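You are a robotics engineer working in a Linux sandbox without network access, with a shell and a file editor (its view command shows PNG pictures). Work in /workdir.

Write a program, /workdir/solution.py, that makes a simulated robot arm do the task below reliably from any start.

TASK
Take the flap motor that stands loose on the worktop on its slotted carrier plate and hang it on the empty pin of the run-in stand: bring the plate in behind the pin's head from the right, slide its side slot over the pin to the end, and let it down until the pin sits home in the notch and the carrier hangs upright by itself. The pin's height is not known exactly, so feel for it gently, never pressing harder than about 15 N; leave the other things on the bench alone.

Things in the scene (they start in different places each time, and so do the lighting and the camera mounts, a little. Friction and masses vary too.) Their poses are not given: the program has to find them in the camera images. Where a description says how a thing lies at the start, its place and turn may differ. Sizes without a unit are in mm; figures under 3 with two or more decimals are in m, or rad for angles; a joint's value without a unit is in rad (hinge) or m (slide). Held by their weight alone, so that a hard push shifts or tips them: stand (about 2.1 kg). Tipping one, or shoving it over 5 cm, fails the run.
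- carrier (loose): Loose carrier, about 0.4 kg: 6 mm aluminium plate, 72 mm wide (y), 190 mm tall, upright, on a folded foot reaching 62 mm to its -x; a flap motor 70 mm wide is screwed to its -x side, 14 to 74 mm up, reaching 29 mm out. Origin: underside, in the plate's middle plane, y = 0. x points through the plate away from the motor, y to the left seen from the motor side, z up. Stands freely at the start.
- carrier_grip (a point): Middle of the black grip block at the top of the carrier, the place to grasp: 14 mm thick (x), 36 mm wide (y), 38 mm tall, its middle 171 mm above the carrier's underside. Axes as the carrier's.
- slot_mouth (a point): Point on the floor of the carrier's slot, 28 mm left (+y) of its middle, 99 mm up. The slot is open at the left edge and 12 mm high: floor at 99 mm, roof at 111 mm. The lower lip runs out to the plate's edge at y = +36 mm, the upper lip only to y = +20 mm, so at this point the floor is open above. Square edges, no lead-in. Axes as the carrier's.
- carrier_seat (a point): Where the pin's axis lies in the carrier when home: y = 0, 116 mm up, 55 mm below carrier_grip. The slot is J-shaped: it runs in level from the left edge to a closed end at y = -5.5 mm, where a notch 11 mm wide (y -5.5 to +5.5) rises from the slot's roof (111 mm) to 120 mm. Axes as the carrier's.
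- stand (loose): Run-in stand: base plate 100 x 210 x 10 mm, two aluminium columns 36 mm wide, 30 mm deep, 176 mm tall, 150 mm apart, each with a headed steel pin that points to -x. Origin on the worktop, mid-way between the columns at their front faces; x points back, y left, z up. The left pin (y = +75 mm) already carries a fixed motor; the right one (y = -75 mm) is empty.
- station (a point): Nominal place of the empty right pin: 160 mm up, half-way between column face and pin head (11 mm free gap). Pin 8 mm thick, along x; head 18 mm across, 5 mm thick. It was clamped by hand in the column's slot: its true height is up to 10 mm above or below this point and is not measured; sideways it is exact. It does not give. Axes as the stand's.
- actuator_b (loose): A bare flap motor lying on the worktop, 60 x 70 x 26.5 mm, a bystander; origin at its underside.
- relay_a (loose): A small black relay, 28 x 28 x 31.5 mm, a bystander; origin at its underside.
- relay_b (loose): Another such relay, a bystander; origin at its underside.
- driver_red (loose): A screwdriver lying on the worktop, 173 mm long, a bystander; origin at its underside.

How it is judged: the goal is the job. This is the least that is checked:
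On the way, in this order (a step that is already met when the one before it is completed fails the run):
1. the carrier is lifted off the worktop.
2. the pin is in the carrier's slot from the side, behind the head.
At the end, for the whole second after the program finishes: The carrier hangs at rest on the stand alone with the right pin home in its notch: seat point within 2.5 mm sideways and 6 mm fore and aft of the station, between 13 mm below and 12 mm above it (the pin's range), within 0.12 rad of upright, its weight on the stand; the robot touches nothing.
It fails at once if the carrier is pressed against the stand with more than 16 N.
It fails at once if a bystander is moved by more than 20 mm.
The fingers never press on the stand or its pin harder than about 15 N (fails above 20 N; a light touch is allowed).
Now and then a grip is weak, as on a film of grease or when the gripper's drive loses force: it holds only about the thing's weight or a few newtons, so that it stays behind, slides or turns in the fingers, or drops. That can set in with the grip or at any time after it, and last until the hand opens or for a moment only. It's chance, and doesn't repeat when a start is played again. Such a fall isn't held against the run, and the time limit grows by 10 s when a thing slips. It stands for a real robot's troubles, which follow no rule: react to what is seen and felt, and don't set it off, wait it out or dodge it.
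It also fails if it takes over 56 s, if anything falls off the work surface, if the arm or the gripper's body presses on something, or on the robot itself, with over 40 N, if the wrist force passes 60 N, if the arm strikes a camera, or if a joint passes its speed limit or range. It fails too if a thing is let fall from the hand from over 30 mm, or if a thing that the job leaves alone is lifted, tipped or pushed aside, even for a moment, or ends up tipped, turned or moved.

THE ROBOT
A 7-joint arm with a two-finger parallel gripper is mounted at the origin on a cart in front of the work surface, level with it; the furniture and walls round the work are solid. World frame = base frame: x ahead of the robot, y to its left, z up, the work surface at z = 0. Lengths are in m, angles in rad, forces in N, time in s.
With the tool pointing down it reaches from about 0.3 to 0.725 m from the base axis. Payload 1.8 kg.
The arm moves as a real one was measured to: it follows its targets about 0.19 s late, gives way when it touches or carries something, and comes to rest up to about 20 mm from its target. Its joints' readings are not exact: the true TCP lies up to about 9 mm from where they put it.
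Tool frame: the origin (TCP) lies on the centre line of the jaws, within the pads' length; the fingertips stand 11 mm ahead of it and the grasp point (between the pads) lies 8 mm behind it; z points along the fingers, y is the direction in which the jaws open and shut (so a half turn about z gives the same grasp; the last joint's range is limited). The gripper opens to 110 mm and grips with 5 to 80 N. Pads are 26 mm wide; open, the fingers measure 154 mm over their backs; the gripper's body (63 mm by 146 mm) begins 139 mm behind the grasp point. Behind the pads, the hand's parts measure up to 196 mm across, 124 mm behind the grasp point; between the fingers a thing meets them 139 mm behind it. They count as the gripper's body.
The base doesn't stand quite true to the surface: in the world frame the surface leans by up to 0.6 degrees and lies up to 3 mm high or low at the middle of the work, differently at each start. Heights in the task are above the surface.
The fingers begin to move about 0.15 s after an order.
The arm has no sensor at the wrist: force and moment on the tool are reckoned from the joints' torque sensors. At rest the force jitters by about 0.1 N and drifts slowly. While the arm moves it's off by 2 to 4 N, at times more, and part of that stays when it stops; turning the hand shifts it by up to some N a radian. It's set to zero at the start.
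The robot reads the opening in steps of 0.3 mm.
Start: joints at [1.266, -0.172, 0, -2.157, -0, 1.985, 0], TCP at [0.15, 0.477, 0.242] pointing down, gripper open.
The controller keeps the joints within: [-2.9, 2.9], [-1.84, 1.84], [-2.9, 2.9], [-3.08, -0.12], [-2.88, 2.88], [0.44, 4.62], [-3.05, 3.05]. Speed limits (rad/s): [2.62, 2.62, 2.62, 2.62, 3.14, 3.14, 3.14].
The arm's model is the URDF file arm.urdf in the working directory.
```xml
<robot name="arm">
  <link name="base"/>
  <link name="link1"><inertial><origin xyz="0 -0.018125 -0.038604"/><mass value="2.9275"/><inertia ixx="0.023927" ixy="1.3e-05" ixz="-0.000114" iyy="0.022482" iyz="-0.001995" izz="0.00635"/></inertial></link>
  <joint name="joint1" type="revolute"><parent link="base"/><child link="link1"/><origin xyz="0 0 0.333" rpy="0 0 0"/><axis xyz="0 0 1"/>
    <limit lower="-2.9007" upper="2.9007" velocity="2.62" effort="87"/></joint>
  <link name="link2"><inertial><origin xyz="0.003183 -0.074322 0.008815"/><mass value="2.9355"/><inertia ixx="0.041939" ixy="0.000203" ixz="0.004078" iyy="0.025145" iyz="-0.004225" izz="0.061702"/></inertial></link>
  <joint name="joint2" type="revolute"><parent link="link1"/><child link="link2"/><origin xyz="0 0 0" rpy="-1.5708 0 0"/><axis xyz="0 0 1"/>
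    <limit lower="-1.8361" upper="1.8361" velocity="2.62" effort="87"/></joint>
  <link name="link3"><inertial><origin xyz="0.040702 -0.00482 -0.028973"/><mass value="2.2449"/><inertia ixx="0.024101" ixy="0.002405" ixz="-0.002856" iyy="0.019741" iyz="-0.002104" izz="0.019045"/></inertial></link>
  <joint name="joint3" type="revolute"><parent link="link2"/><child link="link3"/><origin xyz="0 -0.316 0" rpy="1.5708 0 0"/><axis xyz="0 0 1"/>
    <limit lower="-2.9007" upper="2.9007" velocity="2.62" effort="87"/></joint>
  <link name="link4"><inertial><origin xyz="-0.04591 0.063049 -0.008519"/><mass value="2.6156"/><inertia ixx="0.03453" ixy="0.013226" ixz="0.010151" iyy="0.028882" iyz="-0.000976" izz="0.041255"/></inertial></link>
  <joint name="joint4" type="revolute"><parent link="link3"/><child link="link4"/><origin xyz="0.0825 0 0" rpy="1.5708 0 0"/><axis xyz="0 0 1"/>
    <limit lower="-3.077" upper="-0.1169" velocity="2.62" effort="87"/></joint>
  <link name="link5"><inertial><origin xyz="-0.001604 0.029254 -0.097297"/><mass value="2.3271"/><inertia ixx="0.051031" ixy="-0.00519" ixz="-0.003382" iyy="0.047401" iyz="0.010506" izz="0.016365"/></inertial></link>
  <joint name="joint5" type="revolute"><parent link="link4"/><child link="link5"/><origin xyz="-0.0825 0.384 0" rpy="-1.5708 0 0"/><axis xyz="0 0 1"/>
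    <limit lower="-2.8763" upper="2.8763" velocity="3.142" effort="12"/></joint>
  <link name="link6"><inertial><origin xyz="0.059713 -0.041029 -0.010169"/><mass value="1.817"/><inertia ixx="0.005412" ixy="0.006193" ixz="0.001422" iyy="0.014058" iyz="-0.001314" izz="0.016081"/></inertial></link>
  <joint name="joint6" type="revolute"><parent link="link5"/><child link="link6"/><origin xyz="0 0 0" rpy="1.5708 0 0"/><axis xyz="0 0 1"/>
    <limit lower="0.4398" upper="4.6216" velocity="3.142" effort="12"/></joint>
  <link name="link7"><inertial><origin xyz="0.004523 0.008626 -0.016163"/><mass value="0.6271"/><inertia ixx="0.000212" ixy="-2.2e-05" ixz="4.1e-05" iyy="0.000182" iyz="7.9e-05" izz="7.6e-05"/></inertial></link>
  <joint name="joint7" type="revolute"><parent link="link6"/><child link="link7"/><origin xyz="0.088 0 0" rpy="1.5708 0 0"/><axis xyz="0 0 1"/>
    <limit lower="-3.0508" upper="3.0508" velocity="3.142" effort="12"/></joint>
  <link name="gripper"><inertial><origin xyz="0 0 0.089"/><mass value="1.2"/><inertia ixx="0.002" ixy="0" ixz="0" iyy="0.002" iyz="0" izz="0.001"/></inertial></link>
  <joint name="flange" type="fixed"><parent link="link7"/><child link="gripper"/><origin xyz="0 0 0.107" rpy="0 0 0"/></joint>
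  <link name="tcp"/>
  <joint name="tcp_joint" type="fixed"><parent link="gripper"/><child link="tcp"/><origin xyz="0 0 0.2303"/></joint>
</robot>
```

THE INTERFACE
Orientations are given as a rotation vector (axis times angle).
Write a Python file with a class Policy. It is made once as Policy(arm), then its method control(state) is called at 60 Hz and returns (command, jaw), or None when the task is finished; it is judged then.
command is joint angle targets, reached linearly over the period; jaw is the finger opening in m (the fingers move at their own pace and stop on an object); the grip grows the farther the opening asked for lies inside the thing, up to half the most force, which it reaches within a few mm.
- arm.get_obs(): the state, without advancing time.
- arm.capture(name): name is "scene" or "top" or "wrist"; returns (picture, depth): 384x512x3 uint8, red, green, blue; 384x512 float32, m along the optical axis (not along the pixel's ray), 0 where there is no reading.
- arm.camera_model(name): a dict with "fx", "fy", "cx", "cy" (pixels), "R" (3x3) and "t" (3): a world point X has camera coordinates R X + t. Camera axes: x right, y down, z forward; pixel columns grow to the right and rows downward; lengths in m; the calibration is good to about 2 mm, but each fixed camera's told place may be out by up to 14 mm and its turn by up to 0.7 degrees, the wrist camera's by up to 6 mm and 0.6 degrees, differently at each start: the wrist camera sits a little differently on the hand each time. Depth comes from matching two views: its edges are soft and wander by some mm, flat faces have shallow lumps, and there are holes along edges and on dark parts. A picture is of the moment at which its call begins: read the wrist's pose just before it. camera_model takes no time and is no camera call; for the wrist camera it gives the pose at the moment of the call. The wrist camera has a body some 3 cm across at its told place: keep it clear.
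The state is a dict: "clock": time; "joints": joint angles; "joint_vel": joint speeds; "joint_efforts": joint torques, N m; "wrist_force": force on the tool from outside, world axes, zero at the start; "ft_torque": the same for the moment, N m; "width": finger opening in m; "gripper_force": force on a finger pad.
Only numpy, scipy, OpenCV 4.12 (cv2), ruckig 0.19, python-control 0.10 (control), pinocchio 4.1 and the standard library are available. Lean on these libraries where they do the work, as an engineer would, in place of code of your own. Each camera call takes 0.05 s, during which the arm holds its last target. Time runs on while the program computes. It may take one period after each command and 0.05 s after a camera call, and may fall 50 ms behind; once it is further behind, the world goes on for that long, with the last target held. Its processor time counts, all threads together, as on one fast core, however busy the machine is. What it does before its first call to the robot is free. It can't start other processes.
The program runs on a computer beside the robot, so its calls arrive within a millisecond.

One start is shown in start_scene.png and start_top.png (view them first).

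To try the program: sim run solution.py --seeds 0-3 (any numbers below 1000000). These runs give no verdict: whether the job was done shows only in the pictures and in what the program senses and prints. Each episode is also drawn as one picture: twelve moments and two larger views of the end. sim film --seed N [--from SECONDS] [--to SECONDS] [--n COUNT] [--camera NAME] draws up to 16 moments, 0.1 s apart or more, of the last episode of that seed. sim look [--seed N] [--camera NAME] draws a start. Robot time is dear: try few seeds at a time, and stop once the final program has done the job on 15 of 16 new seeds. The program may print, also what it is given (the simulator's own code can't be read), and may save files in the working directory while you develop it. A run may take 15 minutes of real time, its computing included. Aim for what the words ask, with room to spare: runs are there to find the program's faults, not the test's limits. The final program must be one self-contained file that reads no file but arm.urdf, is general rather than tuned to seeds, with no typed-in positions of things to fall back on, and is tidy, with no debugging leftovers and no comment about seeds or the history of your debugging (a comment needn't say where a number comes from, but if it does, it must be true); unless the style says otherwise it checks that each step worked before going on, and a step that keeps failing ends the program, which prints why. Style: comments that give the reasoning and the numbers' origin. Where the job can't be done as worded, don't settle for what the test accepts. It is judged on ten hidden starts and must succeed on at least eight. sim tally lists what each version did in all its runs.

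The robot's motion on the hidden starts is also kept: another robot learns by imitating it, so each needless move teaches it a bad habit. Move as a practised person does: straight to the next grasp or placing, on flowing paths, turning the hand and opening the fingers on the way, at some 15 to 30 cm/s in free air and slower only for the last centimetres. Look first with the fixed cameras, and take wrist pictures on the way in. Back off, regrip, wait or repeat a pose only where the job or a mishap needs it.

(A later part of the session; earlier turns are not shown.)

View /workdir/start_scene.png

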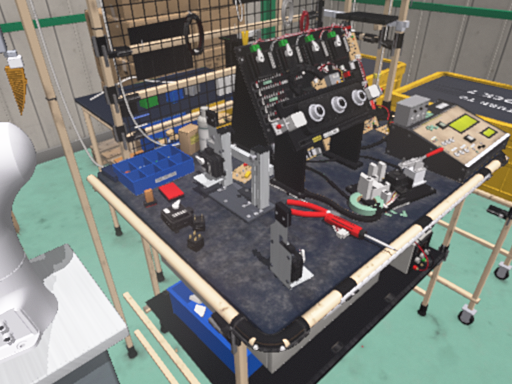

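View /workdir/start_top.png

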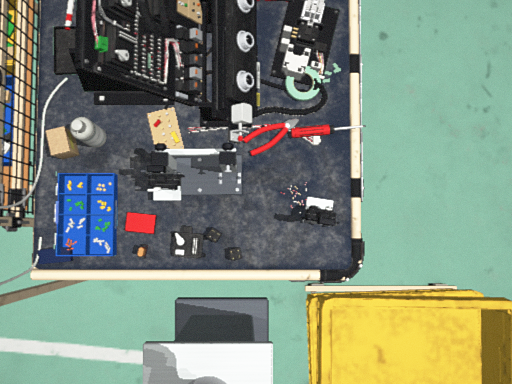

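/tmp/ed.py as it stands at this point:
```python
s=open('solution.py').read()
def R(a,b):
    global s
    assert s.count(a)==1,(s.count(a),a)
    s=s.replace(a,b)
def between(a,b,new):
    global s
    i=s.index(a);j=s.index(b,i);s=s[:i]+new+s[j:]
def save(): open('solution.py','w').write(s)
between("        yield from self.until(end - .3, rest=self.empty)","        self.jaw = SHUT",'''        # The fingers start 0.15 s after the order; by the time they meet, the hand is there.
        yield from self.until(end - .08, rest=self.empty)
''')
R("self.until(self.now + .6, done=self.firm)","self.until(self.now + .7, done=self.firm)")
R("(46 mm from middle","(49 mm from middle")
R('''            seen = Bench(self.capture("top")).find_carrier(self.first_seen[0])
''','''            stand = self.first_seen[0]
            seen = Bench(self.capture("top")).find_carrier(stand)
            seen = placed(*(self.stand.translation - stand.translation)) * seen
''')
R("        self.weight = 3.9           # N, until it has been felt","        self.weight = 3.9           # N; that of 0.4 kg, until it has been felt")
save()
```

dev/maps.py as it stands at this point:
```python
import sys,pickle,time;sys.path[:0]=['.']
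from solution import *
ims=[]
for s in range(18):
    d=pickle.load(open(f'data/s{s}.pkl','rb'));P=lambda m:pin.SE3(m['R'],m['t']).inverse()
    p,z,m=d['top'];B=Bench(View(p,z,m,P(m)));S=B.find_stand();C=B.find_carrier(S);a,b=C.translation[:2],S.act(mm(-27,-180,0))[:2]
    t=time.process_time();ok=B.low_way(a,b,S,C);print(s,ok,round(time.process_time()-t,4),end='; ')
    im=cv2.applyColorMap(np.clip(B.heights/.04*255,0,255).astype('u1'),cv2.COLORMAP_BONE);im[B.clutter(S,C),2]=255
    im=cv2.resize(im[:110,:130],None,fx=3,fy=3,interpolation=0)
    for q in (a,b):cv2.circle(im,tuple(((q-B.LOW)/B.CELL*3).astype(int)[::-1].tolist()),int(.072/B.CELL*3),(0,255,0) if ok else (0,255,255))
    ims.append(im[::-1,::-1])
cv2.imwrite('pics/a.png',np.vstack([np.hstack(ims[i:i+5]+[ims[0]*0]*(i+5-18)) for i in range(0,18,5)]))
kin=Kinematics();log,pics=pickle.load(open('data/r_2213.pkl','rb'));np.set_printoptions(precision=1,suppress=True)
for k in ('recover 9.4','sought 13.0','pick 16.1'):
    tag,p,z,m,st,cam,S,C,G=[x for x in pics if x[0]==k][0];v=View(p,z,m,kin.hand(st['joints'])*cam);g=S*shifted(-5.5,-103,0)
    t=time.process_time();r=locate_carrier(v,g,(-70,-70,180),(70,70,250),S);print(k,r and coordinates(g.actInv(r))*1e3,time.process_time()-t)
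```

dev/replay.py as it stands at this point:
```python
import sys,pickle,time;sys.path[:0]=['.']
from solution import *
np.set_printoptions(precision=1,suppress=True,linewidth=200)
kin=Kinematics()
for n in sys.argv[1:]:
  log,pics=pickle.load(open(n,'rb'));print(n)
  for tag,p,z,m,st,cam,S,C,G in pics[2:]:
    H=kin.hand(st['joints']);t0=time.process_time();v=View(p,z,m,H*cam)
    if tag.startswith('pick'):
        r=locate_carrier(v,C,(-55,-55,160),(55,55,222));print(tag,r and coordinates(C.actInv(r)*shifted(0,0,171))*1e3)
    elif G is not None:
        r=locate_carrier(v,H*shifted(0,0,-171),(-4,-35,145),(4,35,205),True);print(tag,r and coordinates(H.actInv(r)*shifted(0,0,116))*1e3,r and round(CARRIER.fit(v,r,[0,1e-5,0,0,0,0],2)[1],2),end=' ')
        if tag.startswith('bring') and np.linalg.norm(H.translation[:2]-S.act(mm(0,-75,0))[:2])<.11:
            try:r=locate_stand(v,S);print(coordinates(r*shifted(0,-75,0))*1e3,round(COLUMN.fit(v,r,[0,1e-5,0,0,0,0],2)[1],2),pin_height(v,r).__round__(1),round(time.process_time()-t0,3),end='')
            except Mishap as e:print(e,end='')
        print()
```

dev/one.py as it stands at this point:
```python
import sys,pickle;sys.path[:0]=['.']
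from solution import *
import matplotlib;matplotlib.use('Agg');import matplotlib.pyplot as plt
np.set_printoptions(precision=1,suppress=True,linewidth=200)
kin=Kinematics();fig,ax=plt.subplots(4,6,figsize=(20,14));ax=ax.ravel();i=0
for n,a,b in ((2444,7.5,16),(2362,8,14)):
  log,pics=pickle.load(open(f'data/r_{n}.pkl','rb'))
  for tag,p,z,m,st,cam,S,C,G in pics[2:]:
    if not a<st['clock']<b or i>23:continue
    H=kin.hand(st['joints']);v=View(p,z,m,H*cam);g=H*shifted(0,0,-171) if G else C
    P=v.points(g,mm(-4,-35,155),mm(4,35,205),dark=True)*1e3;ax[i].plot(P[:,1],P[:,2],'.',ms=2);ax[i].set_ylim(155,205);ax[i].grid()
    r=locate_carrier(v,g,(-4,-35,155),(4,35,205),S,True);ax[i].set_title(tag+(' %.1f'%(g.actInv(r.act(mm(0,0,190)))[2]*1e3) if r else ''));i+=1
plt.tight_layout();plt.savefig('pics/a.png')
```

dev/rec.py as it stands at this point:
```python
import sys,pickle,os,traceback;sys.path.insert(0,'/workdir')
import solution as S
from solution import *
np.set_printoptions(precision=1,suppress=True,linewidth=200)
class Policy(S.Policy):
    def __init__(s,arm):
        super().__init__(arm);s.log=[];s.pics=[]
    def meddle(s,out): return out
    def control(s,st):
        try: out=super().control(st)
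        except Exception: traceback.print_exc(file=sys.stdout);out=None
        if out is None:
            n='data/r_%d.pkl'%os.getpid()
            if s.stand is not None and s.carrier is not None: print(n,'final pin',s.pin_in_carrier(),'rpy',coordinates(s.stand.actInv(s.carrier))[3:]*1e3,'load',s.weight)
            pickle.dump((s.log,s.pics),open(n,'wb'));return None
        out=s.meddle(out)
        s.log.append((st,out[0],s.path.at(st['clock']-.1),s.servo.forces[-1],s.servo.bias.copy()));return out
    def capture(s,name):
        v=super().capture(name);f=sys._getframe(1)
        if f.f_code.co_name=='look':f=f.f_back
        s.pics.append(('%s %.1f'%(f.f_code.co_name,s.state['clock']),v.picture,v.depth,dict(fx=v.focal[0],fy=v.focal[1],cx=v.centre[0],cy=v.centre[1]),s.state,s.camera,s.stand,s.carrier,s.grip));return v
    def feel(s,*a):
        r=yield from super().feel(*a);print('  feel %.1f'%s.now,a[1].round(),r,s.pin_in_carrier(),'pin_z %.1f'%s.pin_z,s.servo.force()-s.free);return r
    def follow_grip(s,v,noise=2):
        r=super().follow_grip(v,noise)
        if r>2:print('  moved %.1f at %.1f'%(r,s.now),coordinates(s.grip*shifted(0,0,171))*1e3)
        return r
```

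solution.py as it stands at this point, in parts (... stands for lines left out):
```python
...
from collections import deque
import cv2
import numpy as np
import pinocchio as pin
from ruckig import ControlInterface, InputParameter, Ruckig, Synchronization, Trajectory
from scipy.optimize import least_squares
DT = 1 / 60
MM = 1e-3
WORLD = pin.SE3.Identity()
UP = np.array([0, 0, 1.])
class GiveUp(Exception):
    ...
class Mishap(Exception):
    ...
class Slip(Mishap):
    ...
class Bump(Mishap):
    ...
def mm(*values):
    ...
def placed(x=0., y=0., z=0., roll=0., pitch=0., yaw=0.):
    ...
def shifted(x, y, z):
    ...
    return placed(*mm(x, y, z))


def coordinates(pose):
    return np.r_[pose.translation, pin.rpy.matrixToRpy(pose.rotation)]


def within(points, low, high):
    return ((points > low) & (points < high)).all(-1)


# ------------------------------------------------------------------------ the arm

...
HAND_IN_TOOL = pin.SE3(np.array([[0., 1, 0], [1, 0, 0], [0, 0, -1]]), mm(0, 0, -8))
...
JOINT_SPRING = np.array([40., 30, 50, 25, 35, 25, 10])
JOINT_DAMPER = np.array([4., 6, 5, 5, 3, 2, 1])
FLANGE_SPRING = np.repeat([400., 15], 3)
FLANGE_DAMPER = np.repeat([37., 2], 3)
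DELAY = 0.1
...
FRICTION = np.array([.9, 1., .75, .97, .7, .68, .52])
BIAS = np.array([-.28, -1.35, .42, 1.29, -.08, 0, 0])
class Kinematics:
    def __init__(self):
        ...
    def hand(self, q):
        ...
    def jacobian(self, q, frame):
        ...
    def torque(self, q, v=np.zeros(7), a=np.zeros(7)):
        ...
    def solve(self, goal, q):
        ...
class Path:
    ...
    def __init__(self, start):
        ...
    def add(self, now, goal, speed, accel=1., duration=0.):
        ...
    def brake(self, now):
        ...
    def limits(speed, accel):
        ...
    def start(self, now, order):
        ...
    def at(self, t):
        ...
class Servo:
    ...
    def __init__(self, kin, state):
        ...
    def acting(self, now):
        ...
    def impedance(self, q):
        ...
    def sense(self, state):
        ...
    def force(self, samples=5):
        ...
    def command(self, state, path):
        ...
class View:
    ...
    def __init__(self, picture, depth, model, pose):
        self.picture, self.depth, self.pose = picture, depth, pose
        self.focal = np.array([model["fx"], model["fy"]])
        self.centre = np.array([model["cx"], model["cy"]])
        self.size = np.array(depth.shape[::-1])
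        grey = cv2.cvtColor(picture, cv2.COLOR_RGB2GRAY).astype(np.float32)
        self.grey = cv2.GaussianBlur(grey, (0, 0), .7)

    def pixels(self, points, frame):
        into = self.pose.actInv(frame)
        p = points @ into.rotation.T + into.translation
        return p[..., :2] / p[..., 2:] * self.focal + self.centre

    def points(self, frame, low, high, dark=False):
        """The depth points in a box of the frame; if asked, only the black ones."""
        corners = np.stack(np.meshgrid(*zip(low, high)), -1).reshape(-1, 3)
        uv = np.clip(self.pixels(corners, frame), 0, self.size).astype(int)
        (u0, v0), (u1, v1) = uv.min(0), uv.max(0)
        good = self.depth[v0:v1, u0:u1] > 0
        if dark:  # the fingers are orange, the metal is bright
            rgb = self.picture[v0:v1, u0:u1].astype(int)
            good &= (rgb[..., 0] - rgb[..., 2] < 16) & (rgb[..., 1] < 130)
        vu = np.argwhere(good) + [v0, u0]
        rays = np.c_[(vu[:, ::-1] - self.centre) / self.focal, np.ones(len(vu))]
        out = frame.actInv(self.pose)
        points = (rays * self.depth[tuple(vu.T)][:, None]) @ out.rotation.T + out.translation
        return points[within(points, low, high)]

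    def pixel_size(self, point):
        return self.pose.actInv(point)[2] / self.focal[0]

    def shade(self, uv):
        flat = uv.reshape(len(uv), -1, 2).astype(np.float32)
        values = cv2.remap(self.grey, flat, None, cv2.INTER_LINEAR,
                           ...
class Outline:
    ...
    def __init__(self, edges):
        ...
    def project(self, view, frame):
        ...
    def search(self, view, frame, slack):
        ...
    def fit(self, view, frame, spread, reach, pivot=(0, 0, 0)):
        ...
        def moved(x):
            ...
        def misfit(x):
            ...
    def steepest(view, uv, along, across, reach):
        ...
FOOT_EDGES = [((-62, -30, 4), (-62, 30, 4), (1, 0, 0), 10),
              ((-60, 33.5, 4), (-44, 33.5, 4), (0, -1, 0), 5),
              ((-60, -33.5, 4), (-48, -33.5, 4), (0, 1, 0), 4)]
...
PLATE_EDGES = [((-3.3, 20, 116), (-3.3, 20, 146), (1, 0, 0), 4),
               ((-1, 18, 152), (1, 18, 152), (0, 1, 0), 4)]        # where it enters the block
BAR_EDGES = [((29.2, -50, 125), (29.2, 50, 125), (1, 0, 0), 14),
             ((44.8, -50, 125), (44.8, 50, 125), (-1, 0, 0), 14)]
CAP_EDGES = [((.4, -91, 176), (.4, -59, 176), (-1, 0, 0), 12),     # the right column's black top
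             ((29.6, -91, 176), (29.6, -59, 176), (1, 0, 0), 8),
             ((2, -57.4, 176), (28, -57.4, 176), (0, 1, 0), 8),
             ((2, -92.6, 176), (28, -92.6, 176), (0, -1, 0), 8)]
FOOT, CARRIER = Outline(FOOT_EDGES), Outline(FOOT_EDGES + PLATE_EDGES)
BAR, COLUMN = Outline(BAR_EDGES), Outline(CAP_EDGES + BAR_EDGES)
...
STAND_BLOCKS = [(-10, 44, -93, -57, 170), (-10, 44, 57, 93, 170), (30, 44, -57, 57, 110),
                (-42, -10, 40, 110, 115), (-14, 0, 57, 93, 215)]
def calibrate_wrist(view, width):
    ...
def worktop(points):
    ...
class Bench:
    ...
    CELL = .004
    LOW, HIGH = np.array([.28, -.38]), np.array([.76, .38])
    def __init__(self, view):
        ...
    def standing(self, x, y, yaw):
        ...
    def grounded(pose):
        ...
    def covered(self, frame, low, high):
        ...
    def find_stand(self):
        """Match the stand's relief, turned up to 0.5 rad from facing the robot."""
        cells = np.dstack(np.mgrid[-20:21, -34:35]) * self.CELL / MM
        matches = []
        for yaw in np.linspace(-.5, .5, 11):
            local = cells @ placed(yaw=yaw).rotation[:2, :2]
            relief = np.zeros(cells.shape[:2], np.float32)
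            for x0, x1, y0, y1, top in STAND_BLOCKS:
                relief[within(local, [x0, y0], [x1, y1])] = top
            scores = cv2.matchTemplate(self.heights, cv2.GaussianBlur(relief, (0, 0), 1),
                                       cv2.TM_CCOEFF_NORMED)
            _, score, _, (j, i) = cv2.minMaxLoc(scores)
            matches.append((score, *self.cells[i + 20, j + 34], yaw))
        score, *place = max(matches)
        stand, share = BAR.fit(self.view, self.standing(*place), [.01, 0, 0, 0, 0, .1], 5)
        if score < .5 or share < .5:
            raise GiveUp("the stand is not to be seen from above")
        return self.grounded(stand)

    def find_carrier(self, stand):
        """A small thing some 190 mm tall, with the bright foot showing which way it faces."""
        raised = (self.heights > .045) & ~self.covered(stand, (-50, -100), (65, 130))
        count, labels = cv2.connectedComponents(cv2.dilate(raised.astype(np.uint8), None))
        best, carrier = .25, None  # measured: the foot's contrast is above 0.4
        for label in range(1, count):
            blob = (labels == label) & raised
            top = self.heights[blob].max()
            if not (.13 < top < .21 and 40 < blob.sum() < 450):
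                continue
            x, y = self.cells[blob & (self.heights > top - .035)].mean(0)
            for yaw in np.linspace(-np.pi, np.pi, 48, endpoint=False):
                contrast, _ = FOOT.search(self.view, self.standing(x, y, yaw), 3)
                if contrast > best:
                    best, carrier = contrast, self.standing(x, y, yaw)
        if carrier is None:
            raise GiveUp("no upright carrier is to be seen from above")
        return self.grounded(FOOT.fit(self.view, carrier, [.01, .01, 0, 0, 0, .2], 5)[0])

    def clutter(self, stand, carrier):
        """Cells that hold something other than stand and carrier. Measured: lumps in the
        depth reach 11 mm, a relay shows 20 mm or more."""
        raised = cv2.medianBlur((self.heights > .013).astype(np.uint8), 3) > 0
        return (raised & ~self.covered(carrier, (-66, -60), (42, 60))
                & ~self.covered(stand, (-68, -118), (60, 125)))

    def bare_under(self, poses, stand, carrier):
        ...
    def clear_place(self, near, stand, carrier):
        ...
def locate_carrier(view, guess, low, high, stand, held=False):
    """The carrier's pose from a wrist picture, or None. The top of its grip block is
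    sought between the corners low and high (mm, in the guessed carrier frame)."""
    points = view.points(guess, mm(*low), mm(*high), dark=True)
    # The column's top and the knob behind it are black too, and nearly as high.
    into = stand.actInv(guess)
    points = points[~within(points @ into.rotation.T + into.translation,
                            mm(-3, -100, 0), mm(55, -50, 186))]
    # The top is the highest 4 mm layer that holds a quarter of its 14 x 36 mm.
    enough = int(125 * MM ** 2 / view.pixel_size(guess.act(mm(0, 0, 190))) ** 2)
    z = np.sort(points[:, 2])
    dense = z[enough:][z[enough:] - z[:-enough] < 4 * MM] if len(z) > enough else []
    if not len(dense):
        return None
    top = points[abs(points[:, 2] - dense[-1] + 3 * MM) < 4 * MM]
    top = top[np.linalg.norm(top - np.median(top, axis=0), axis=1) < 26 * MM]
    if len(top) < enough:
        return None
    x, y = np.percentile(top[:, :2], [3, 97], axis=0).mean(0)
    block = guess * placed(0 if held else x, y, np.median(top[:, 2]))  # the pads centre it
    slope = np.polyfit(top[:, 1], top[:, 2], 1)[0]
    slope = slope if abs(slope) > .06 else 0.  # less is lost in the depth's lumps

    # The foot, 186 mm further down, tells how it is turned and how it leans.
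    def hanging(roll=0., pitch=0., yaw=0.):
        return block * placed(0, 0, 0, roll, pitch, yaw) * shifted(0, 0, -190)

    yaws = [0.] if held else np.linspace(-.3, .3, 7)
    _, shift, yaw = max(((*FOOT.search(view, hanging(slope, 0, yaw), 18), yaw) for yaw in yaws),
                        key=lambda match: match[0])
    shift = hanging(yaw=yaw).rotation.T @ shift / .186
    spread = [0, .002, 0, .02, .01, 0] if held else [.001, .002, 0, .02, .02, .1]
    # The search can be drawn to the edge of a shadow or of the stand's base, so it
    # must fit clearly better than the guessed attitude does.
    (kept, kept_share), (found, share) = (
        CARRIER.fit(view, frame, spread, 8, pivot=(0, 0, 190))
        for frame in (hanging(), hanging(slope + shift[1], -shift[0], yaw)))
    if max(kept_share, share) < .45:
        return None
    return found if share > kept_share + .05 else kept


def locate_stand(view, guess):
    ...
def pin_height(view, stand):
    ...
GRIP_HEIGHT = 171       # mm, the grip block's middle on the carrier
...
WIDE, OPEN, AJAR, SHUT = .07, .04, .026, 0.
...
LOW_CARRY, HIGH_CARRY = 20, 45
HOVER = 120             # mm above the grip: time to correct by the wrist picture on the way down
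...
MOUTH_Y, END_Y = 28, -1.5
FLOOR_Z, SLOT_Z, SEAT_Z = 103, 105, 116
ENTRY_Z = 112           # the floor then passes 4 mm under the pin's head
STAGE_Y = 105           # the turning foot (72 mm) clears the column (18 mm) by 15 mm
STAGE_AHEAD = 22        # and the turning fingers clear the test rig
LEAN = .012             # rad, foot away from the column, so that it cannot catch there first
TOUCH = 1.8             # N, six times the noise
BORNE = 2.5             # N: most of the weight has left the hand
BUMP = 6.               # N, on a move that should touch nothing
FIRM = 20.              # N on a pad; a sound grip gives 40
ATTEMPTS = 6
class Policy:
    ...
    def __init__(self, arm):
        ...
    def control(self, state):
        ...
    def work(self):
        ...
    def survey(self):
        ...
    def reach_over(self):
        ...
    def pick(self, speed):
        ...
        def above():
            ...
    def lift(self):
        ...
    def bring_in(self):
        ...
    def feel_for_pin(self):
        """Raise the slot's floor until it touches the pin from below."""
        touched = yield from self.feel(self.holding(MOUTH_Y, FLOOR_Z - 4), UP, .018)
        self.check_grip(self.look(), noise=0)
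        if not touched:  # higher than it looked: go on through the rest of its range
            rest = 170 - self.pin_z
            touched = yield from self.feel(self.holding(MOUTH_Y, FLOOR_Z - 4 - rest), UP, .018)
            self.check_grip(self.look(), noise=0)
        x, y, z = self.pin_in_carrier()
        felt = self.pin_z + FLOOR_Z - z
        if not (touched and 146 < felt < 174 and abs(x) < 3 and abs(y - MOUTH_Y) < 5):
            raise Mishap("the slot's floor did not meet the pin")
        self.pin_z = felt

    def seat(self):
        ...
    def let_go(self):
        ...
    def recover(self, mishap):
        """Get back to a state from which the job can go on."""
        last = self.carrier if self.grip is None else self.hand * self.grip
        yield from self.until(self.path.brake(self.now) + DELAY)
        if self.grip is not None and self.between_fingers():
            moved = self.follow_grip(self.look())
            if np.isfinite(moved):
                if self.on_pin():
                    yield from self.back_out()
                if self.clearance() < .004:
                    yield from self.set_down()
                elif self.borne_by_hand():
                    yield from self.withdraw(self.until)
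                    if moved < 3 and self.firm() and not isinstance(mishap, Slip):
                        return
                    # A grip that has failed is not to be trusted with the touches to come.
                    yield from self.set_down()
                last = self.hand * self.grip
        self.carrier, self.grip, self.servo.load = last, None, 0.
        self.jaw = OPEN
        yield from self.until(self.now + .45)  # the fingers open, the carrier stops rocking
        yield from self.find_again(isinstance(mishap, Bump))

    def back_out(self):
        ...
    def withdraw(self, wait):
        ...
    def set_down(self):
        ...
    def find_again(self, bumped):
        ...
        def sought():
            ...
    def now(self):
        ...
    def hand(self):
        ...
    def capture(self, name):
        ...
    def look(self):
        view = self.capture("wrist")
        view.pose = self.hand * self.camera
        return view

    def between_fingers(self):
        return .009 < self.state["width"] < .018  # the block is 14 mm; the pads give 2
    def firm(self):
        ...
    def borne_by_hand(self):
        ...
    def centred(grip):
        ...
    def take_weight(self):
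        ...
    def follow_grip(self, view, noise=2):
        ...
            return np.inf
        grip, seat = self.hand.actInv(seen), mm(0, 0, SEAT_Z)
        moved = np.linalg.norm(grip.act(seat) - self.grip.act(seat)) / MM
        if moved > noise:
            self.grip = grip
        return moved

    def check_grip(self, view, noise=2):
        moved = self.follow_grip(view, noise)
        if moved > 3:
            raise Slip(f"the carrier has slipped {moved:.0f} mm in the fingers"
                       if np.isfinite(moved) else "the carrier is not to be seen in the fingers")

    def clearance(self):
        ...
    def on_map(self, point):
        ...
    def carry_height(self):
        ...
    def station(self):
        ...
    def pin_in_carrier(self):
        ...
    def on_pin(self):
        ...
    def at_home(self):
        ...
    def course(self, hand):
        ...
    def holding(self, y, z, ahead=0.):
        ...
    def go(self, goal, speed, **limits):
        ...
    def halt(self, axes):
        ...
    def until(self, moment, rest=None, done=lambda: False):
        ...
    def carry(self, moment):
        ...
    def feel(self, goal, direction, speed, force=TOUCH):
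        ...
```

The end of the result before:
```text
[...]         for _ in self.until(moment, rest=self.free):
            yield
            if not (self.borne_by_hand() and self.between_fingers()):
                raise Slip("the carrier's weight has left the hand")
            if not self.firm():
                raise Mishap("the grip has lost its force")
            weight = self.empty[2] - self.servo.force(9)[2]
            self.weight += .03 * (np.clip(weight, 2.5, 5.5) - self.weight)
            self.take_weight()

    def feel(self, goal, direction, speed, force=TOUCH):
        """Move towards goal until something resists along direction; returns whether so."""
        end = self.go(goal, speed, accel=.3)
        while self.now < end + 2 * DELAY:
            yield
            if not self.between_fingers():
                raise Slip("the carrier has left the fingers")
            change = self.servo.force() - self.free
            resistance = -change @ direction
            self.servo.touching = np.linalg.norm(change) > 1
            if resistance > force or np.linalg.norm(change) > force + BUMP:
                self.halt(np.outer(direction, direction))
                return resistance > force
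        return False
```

```bash
cd /workdir; cat /tmp/h.py - > /tmp/ed.py <<'E'
R('"""A small thing some 190 mm tall, with the bright foot showing which way it faces."""','"""A small peak some 190 mm high, with the bright foot showing which way it faces."""')
R("raised = (self.heights > .045) &","raised = (self.heights > .12) &")
R("if not (.13 < top < .21 and 40 < blob.sum() < 450):","if not (.14 < top < .21 and 4 < blob.sum() < 200):  # the block covers 32 cells")
R("if score < .5 or share < .5:","if score < .4 or share < .5:")
R("depth reach 11 mm, a relay shows 20 mm or more.","depth seldom pass 12 mm, a relay shows over 20 mm.")
R('''UP, .018)
        self.check_grip(self.look(), noise=0)
''','''UP, .018)
        # A weak grip gives way at the pin before the touch can be felt.
        self.check_grip(self.look(), noise=0, limit=3 if touched else 1.5)
''')
R("def check_grip(self, view, noise=2):","def check_grip(self, view, noise=2, limit=3):")
R("        if moved > 3:\n","        if moved > limit:\n")
save()
E
python3 /tmp/ed.py; OMP_NUM_THREADS=1 python3 dev/maps.py | head -1 | cut -c1-330; sed -n '/def pick/,/def feel_for_pin/p' solution.py; sim run solution.py --seeds 100-107
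```

```text
    def pick(self, speed):
        """Come down on the grip block, correcting by a wrist picture, and close."""
        def above():
            hand = self.carrier * shifted(0, 0, GRIP_HEIGHT)
            place = self.stand.actInv(hand.translation) / MM
            if within(place[:2], (-35, -120), (60, -30)):  # fingertips 5 mm over the column
                hand = hand * shifted(0, 0, max(0, 176 + 5 + 19 - place[2]))
            return self.course(hand)

        end = self.go(above(), speed, accel=.5)
        yield from self.until(self.now + .35, rest=self.empty)
        seen = locate_carrier(self.look(), self.carrier, (-55, -55, 168), (55, 55, 222), self.stand)
        if seen is None:
            raise Mishap("the grip block is not under the hand")
        stand, carrier = self.first_seen
        if self.stand is stand:  # the top camera is out alike for both things
            self.stand = placed(*(seen.translation - carrier.translation)) * stand
        self.carrier = seen
        end = max(end, self.go(above(), .15))
        # The fingers start 0.15 s after the order; by the time they meet, the hand is there.
        yield from self.until(end - .08, rest=self.empty)
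        self.jaw = SHUT
        yield from self.until(self.now + .1)
        self.empty = self.servo.force(9)
        yield from self.until(self.now + .7, done=self.firm)
        if not (self.between_fingers() and self.firm()):
            raise Mishap("the fingers have no firm hold of the grip block")
        self.grip = self.centred(self.hand.actInv(self.carrier))
        self.take_weight()
        if not self.on_pin():
            yield from self.lift()

    def lift(self):
        rise = max(self.carry_height() * MM - self.clearance(), 8 * MM)
        self.go(self.path.goal + [0, 0, rise, 0, 0, 0], .15)
        yield from self.until(self.now + .38)  # by then a carrier left behind shows
        # Sideways the picture from above may be 3 mm off, so only the height tells a slip.
        expected = self.grip.translation[2]
        moved = self.follow_grip(self.look(), noise=0)
        if np.isinf(moved) or expected - self.grip.translation[2] > 3 * MM:
            raise Slip("the carrier did not come up with the hand")

    def bring_in(self):
        """Carry it round to the pin's right and in, until the pin is over the slot's mouth."""
        yield from self.withdraw(self.carry)
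        # It rises to its carrying height before it has gone far, not bit by bit on the way.
        stage = self.holding(STAGE_Y, self.pin_z - self.carry_height(), STAGE_AHEAD)
        self.go(np.r_[self.path.goal[:2], stage[2], self.path.goal[3:]], .15)
        end = self.go(stage, .25)
        while end - self.now > 1.3:
            yield from self.carry(self.now + .6)
            self.check_grip(self.look())
        yield from self.carry(end - .35)
        # The plate starts well ahead of the column's face and closes in as the pictures
        # get better; measured, their error is up to 3 % of the distance still to go.
        self.go(self.holding(STAGE_Y, ENTRY_Z, STAGE_AHEAD), .1)
        end = self.go(self.holding(MOUTH_Y + 3, ENTRY_Z, ahead=8), .08, accel=.4)
        for moment, ahead in ((self.now + .4, 2), (self.now + .8, 1), (end, 0)):
            yield from self.carry(moment)
            view = self.look()
            self.check_grip(view)
            self.stand = locate_stand(view, self.stand)
            self.pin_z = pin_height(view, self.stand)
            self.go(self.holding(MOUTH_Y, ENTRY_Z, ahead), .05)
        yield from self.carry(self.now + .1)
        self.free = self.servo.force(15)

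    def feel_for_pin(self):
seed 100: ran (13.0 s)
  peaks (forces smoothed over 0.04 s; joint_speed as a share of its limit): {'wrist_N': 5.78, 'joint_speed': 0.56}
  printed:
    The carrier hangs on the pin, felt 162.0 mm up.
seed 101: ran (13.1 s)
  peaks (forces smoothed over 0.04 s; joint_speed as a share of its limit): {'wrist_N': 6.12, 'joint_speed': 0.57}
  printed:
    The carrier hangs on the pin, felt 152.0 mm up.
seed 102: ran (14.0 s)
  peaks (forces smoothed over 0.04 s; joint_speed as a share of its limit): {'wrist_N': 7.49, 'joint_speed': 0.6}
  printed:
    The carrier hangs on the pin, felt 165.2 mm up.
seed 103: ran (13.73 s)
  peaks (forces smoothed over 0.04 s; joint_speed as a share of its limit): {'wrist_N': 7.03, 'joint_speed': 0.63}
  printed:
    The carrier hangs on the pin, felt 167.5 mm up.
seed 104: ran (13.32 s)
  peaks (forces smoothed over 0.04 s; joint_speed as a share of its limit): {'wrist_N': 6.68, 'joint_speed': 0.54}
  printed:
    The carrier hangs on the pin, felt 161.6 mm up.
seed 105: ran (18.47 s)
  peaks (forces smoothed over 0.04 s; joint_speed as a share of its limit): {'wrist_N': 6.22, 'joint_speed': 0.65}
  printed:
    At 6.5 s: the carrier has slipped 3 mm in the fingers.
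    The carrier hangs on the pin, felt 158.2 mm up.
seed 106: ran (24.28 s)
  peaks (forces smoothed over 0.04 s; joint_speed as a share of its limit): {'wrist_N': 5.37, 'joint_speed': 0.63}
  printed:
    At 5.3 s: the carrier did not come up with the hand.
    At 7.3 s: the carrier did not come up with the hand.
    At 9.3 s: the carrier did not come up with the hand.
    At 11.3 s: the carrier did not come up with the hand.
    At 15.3 s: the carrier is not to be seen in the fingers.
    At 22.7 s: the carrier did not come up with the hand.
    Stopped: 6 attempts have failed; in the last, the carrier did not come up with the hand.
seed 107: ran (13.9 s)
  peaks (forces smoothed over 0.04 s; joint_speed as a share of its limit): {'wrist_N': 6.36, 'joint_speed': 0.64}
  printed:
    The carrier hangs on the pin, felt 159.9 mm up.
seed 100 drawn, picture: /workdir/pics/film_52_100.png
seed 101 drawn, picture: /workdir/pics/film_52_101.png
seed 102 drawn, picture: /workdir/pics/film_52_102.png
seed 103 drawn, picture: /workdir/pics/film_52_103.png
seed 104 drawn, picture: /workdir/pics/film_52_104.png
seed 105 drawn, picture: /workdir/pics/film_52_105.png
seed 106 drawn, picture: /workdir/pics/film_52_106.png
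seed 107 drawn, picture: /workdir/pics/film_52_107.png
8 run
Traceback (most recent call last):
  File "/workdir/dev/maps.py", line 7, in <module>
    t=time.process_time();ok=B.low_way(a,b,S,C);print(s,ok,round(time.process_time()-t,4),end='; ')
                             ^^^^^^^^^
AttributeError: 'Bench' object has no attribute 'low_way'
```

```bash
cd /workdir; sim run dev/rec.py --seeds 106 | tee /tmp/o.txt; cat > dev/one.py <<'E'
import sys,pickle;sys.path[:0]=['.']
from solution import *
import matplotlib;matplotlib.use('Agg');import matplotlib.pyplot as plt
np.set_printoptions(precision=1,suppress=True,linewidth=200)
kin=Kinematics();fig,ax=plt.subplots(3,6,figsize=(20,13));log,pics=pickle.load(open(sys.argv[1],'rb'))
for i,(tag,p,z,m,st,cam,S,C,G) in enumerate(pics[2:8]):
    H=kin.hand(st['joints']);v=View(p,z,m,H*cam);g=H*shifted(0,0,-171) if G else C
    ax[0,i].imshow(p);ax[1,i].imshow(z,vmin=.15,vmax=.45,cmap='turbo');ax[0,i].set_title(tag)
    for a in ax[:2,i]:a.set_xlim(170,300);a.set_ylim(310,110)
    for d in (False,True):
        P=v.points(g,mm(-4,-35,155),mm(4,35,205),dark=d)*1e3;ax[2,i].plot(P[:,1],P[:,2],'.',ms=2)
    print(tag,len(P),125e-6/v.pixel_size(g.act(mm(0,0,190)))**2,p[250,245],p[250,215],p[270,280])
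plt.tight_layout();plt.savefig('pics/a.png')
E
python3 dev/one.py $(grep -o 'data/r_.*pkl' /tmp/o.txt)
```

View /workdir/pics/a.png

```text
seed 106: ran (24.28 s)
  peaks (forces smoothed over 0.04 s; joint_speed as a share of its limit): {'wrist_N': 5.37, 'joint_speed': 0.63}
  printed:
      moved inf at 5.3 [ 0.   0.2 -0.5  0.6 -0.   0. ]
    At 5.3 s: the carrier did not come up with the hand.
      moved inf at 5.5 [ 0.   0.2 -0.5  0.6 -0.   0. ]
      moved inf at 7.3 [ 0.   0.2 -0.   0.3 -0.   0. ]
    At 7.3 s: the carrier did not come up with the hand.
      moved inf at 7.5 [ 0.   0.2 -0.   0.3 -0.   0. ]
      moved inf at 9.3 [ 0.  -0.2 -0.1 -1.1 -0.   0. ]
    At 9.3 s: the carrier did not come up with the hand.
      moved inf at 9.5 [ 0.  -0.2 -0.1 -1.1 -0.   0. ]
      moved inf at 11.3 [ 0.   0.1 -0.6  1.3 -0.   0. ]
    At 11.3 s: the carrier did not come up with the hand.
      feel 12.9 [-0. -0. -1.] True [ 88.5 -91.3 150.1] pin_z 150.0 [-0.9  0.7  3.6]
      moved inf at 15.3 [-0.   0.3  0.3 -0.1  0.8 -0. ]
    At 15.3 s: the carrier is not to be seen in the fingers.
      moved inf at 15.9 [-0.   0.3  0.3 -0.1  0.8 -0. ]
      moved inf at 22.7 [ 0.   0.2 -0.4 -0.1 -0.   0. ]
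    At 22.7 s: the carrier did not come up with the hand.
    Stopped: 6 attempts have failed; in the last, the carrier did not come up with the hand.
    data/r_2772.pkl final pin [ -52.6 -109.2  104.5] rpy [   17.9    25.1 -3136.2] load 3.488621926786587
seed 106 drawn, picture: /workdir/pics/film_53_106.png
1 run
pick 3.8 427 183.3147446862135 [86 82 87] [179  37  39] [70 66 68]
lift 5.3 288 447.48250450293943 [49 38 31] [131  93  40] [157 111  46]
recover 5.5 256 447.4825045029397 [49 38 32] [130  94  42] [198 138  55]
sought 6.0 225 416.04240824703044 [56 51 56] [70 58 52] [78 73 78]
pick 6.4 949 394.15228928484527 [47 43 46] [65 53 49] [88 83 84]
lift 7.3 313 447.48250450293926 [52 42 34] [139  99  42] [225 159  65]
```

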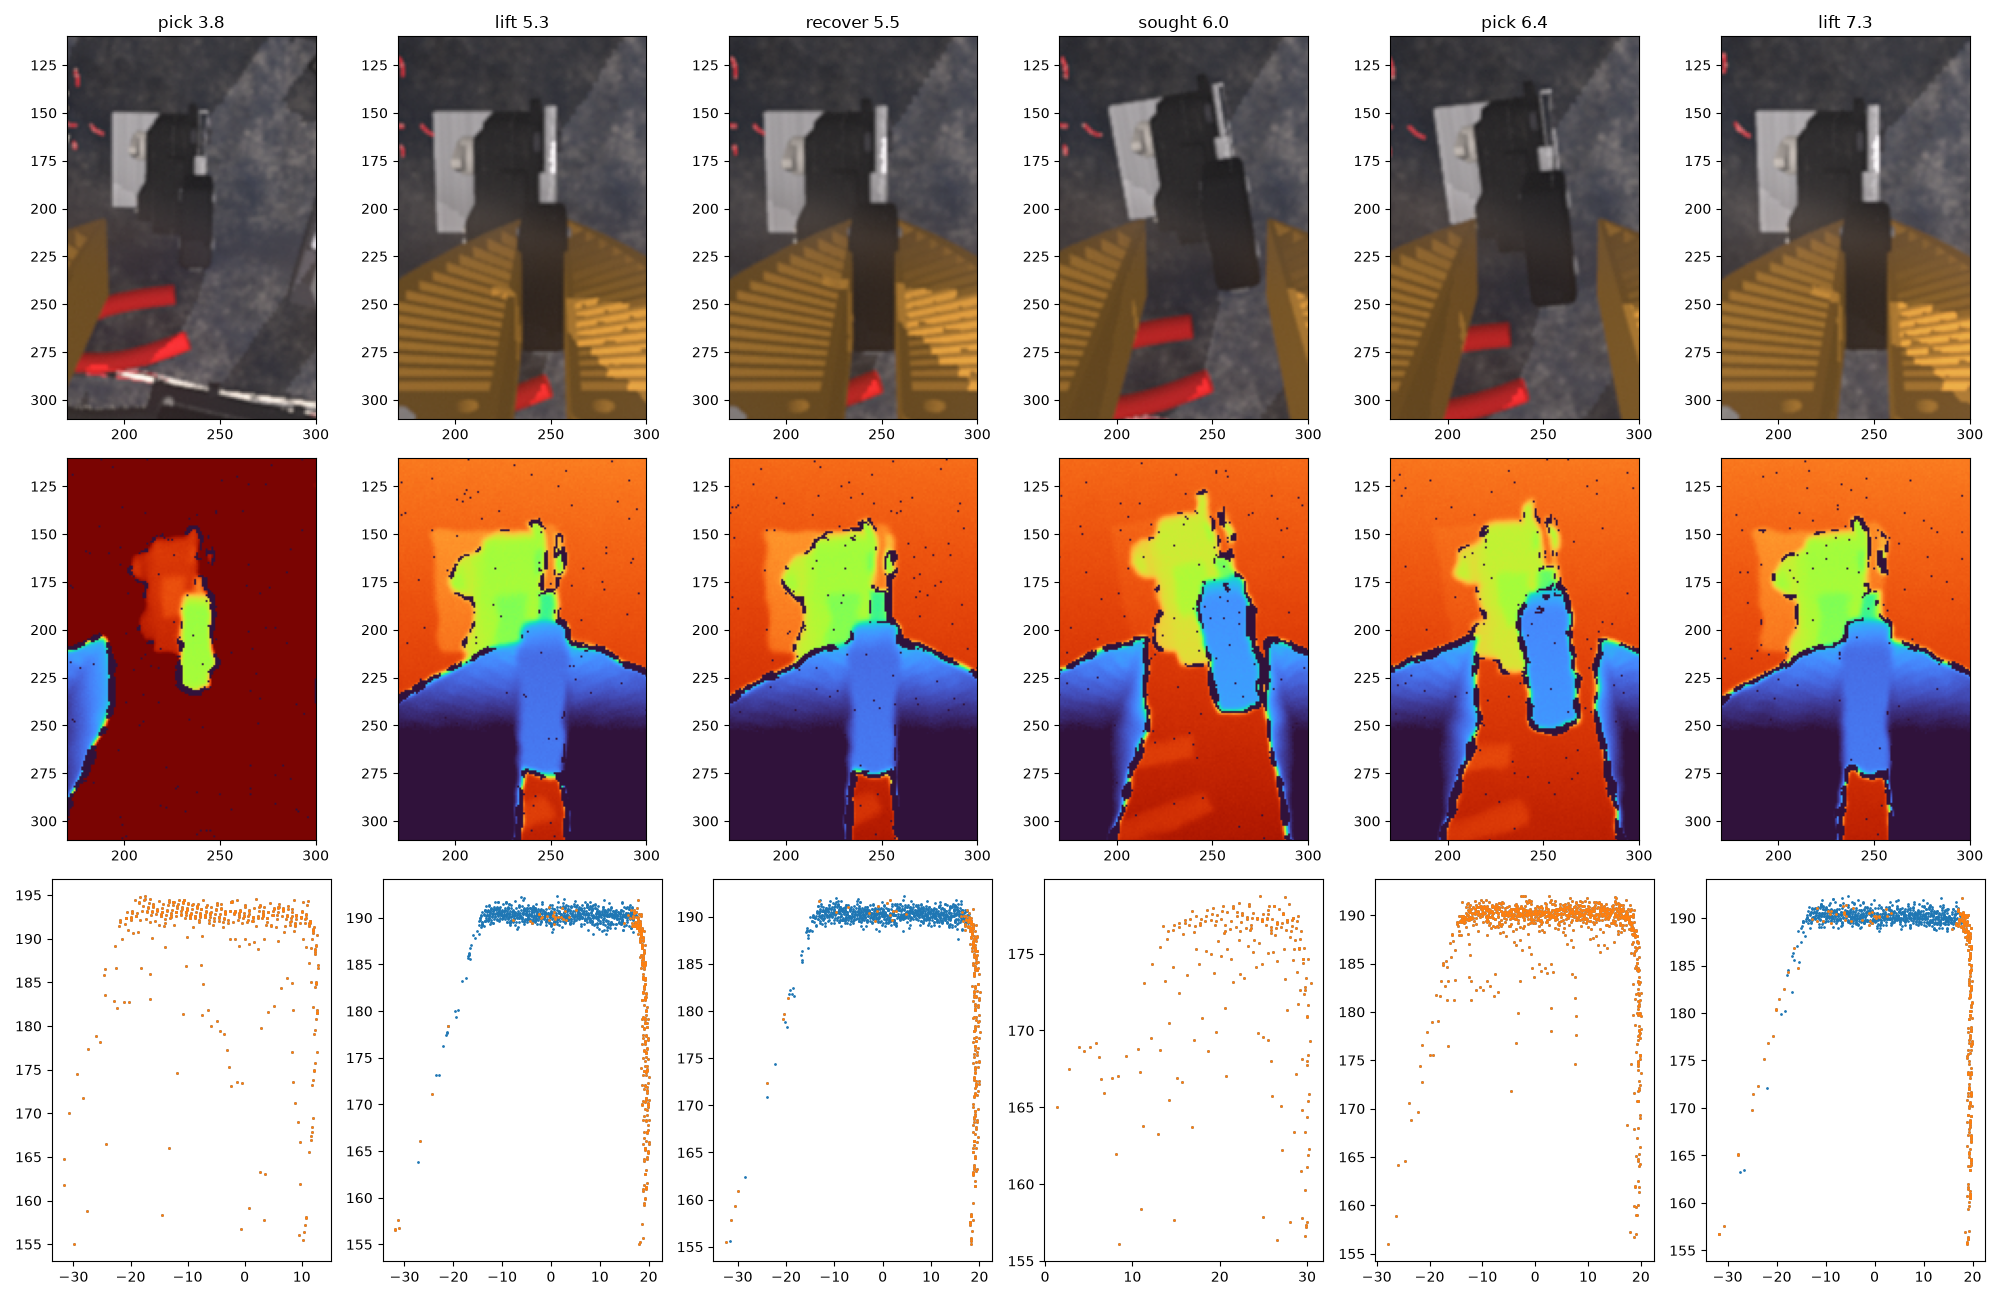

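```bash
cd /workdir; cat /tmp/h.py - > /tmp/ed.py <<'E'
R('''        self.picture, self.depth, self.pose = picture, depth, pose
''','''        self.depth, self.pose = depth, pose
        self.blind = []  # boxes (frame, low, high) whose depth points are ignored
''')
between("    def points(self","    def pixel_size",'''    def points(self, frame, low, high, blind=()):
        """The depth points in a box of the frame, but for those in the blind boxes."""
        corners = np.stack(np.meshgrid(*zip(low, high)), -1).reshape(-1, 3)
        uv = np.clip(self.pixels(corners, frame), 0, self.size).astype(int)
        (u0, v0), (u1, v1) = uv.min(0), uv.max(0)
        vu = np.argwhere(self.depth[v0:v1, u0:u1] > 0) + [v0, u0]
        rays = np.c_[(vu[:, ::-1] - self.centre) / self.focal, np.ones(len(vu))]
        points = mapped(frame.actInv(self.pose), rays * self.depth[tuple(vu.T)][:, None])
        points = points[within(points, low, high)]
        for other, *box in (*self.blind, *blind):
            points = points[~within(mapped(other.actInv(frame), points), *box)]
        return points

''')
R('''        into = self.pose.actInv(frame)
        p = points @ into.rotation.T + into.translation
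''','''        p = mapped(self.pose.actInv(frame), points)
''')
R("def within(points","def mapped(pose, points):\n    return points @ pose.rotation.T + pose.translation\n\n\ndef within(points")
between("    points = view.points(guess, mm(*low), mm(*high), dark","    z = np.sort",'''    column = stand, mm(-20, -100, 0), mm(55, -50, 186)  # with pin and knob, nearly as high
    points = view.points(guess, mm(*low), mm(*high), blind=[column])
    # Black parts have holes in the depth, so the top is taken to be the highest
    # 4 mm layer that holds a seventh of its 14 x 36 mm.
    enough = int(72 * MM ** 2 / view.pixel_size(guess.act(mm(0, 0, 190))) ** 2)
''')
R('''        view.pose = self.hand * self.camera
''','''        view.pose = self.hand * self.camera
        gap = self.state["width"] / 2 / MM - 2  # the fingers, with their soft edges in the depth
        view.blind = [(self.hand, mm(gap, -20, -28), mm(120, 20, 150)),
                      (self.hand, mm(-120, -20, -28), mm(-gap, 20, 150))]
''')
R("(-55, -55, 168), (55, 55, 222)","(-55, -55, 174), (55, 55, 206)")
R("            if np.isfinite(moved):\n","            if np.isfinite(moved) or self.borne_by_hand():\n")
R('''        if np.isinf(moved) or expected - self.grip.translation[2] > 3 * MM:
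            raise Slip("the carrier did not come up with the hand")''','''        if np.isinf(moved) or expected - self.grip.translation[2] > 3 * MM:
            raise Slip("the carrier is not seen to come up with the hand")''')
save()
E
python3 /tmp/ed.py
sed -i 's/v=super().capture(name);f=/pics=s.arm.capture;s.arm=Spy(s.arm) if not isinstance(s.arm,Spy) else s.arm;v=super().capture(name);v.picture=s.arm.last;f=/' dev/rec.py; cat >> dev/rec.py <<'E'
class Spy:
    def __init__(s,arm): s.a=arm;s.get_obs=arm.get_obs;s.camera_model=arm.camera_model
    def capture(s,n): r=s.a.capture(n);s.last=r[0];return r
E
cat > dev/replay.py <<'E'
import sys,pickle,glob;sys.path[:0]=['.']
from solution import *
np.set_printoptions(precision=1,suppress=True,linewidth=200)
class A:
    def get_obs(s):return s.x[4]
    def camera_model(s,n):return dict(s.x[3],R=np.eye(3),t=np.zeros(3))
    def capture(s,n):return s.x[1],s.x[2]
a=A();P=Policy(a);N=0
for n in sorted(glob.glob('data/r_*.pkl')):
  log,pics=pickle.load(open(n,'rb'))
  if len(pics[0])<9:continue
  for i,x in enumerate(pics[2:],2):
    tag,p,z,m,st,cam,S,C,G=x;a.x=x;P.camera=cam;P.stand=S;P.grip=G;v=P.look();nxt=pics[i+1] if i+1<len(pics) else None;N+=1
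    if tag.startswith('pick'):
        r=locate_carrier(v,placed(z=-C.translation[2])*C if i==2 else C,(-55,-55,174),(55,55,206),S);d=r and np.linalg.norm(r.act(mm(0,0,171))-nxt[7].act(mm(0,0,171)))*1e3
        if r is None or d>1.5:print(n,tag,d)
    elif tag.startswith('let'):
        r=locate_carrier(v,C,(-15,-35,175),(15,35,205),S);d=r and C.actInv(r.act(mm(0,0,116)))*1e3-[0,0,116]
        if r is None or np.linalg.norm(d)>3.3:print(n,tag,d)
    elif G is not None and not tag.startswith('lift'):
        d=P.follow_grip(v)
        if d>1.5:print(n,tag,'%.1f'%d)
    elif G is not None:
        d=P.follow_grip(v,0);dz=(P.grip.translation-G.translation)[2]*1e3
        if np.isinf(d) or abs(dz)>1.5:print(n,tag,'%.1f dz %.1f'%(d,dz))
print(N)
E
OMP_NUM_THREADS=1 python3 dev/replay.py | column -c 200; sim run solution.py --seeds 106
```

```text
seed 106: ran (15.55 s)
  peaks (forces smoothed over 0.04 s; joint_speed as a share of its limit): {'wrist_N': 5.86, 'joint_speed': 0.67}
  printed:
    The carrier hangs on the pin, felt 169.3 mm up.
seed 106 drawn, picture: /workdir/pics/film_54_106.png
1 run
bash: column: command not found
Exception ignored on flushing sys.stdout:
BrokenPipeError: [Errno 32] Broken pipe
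```

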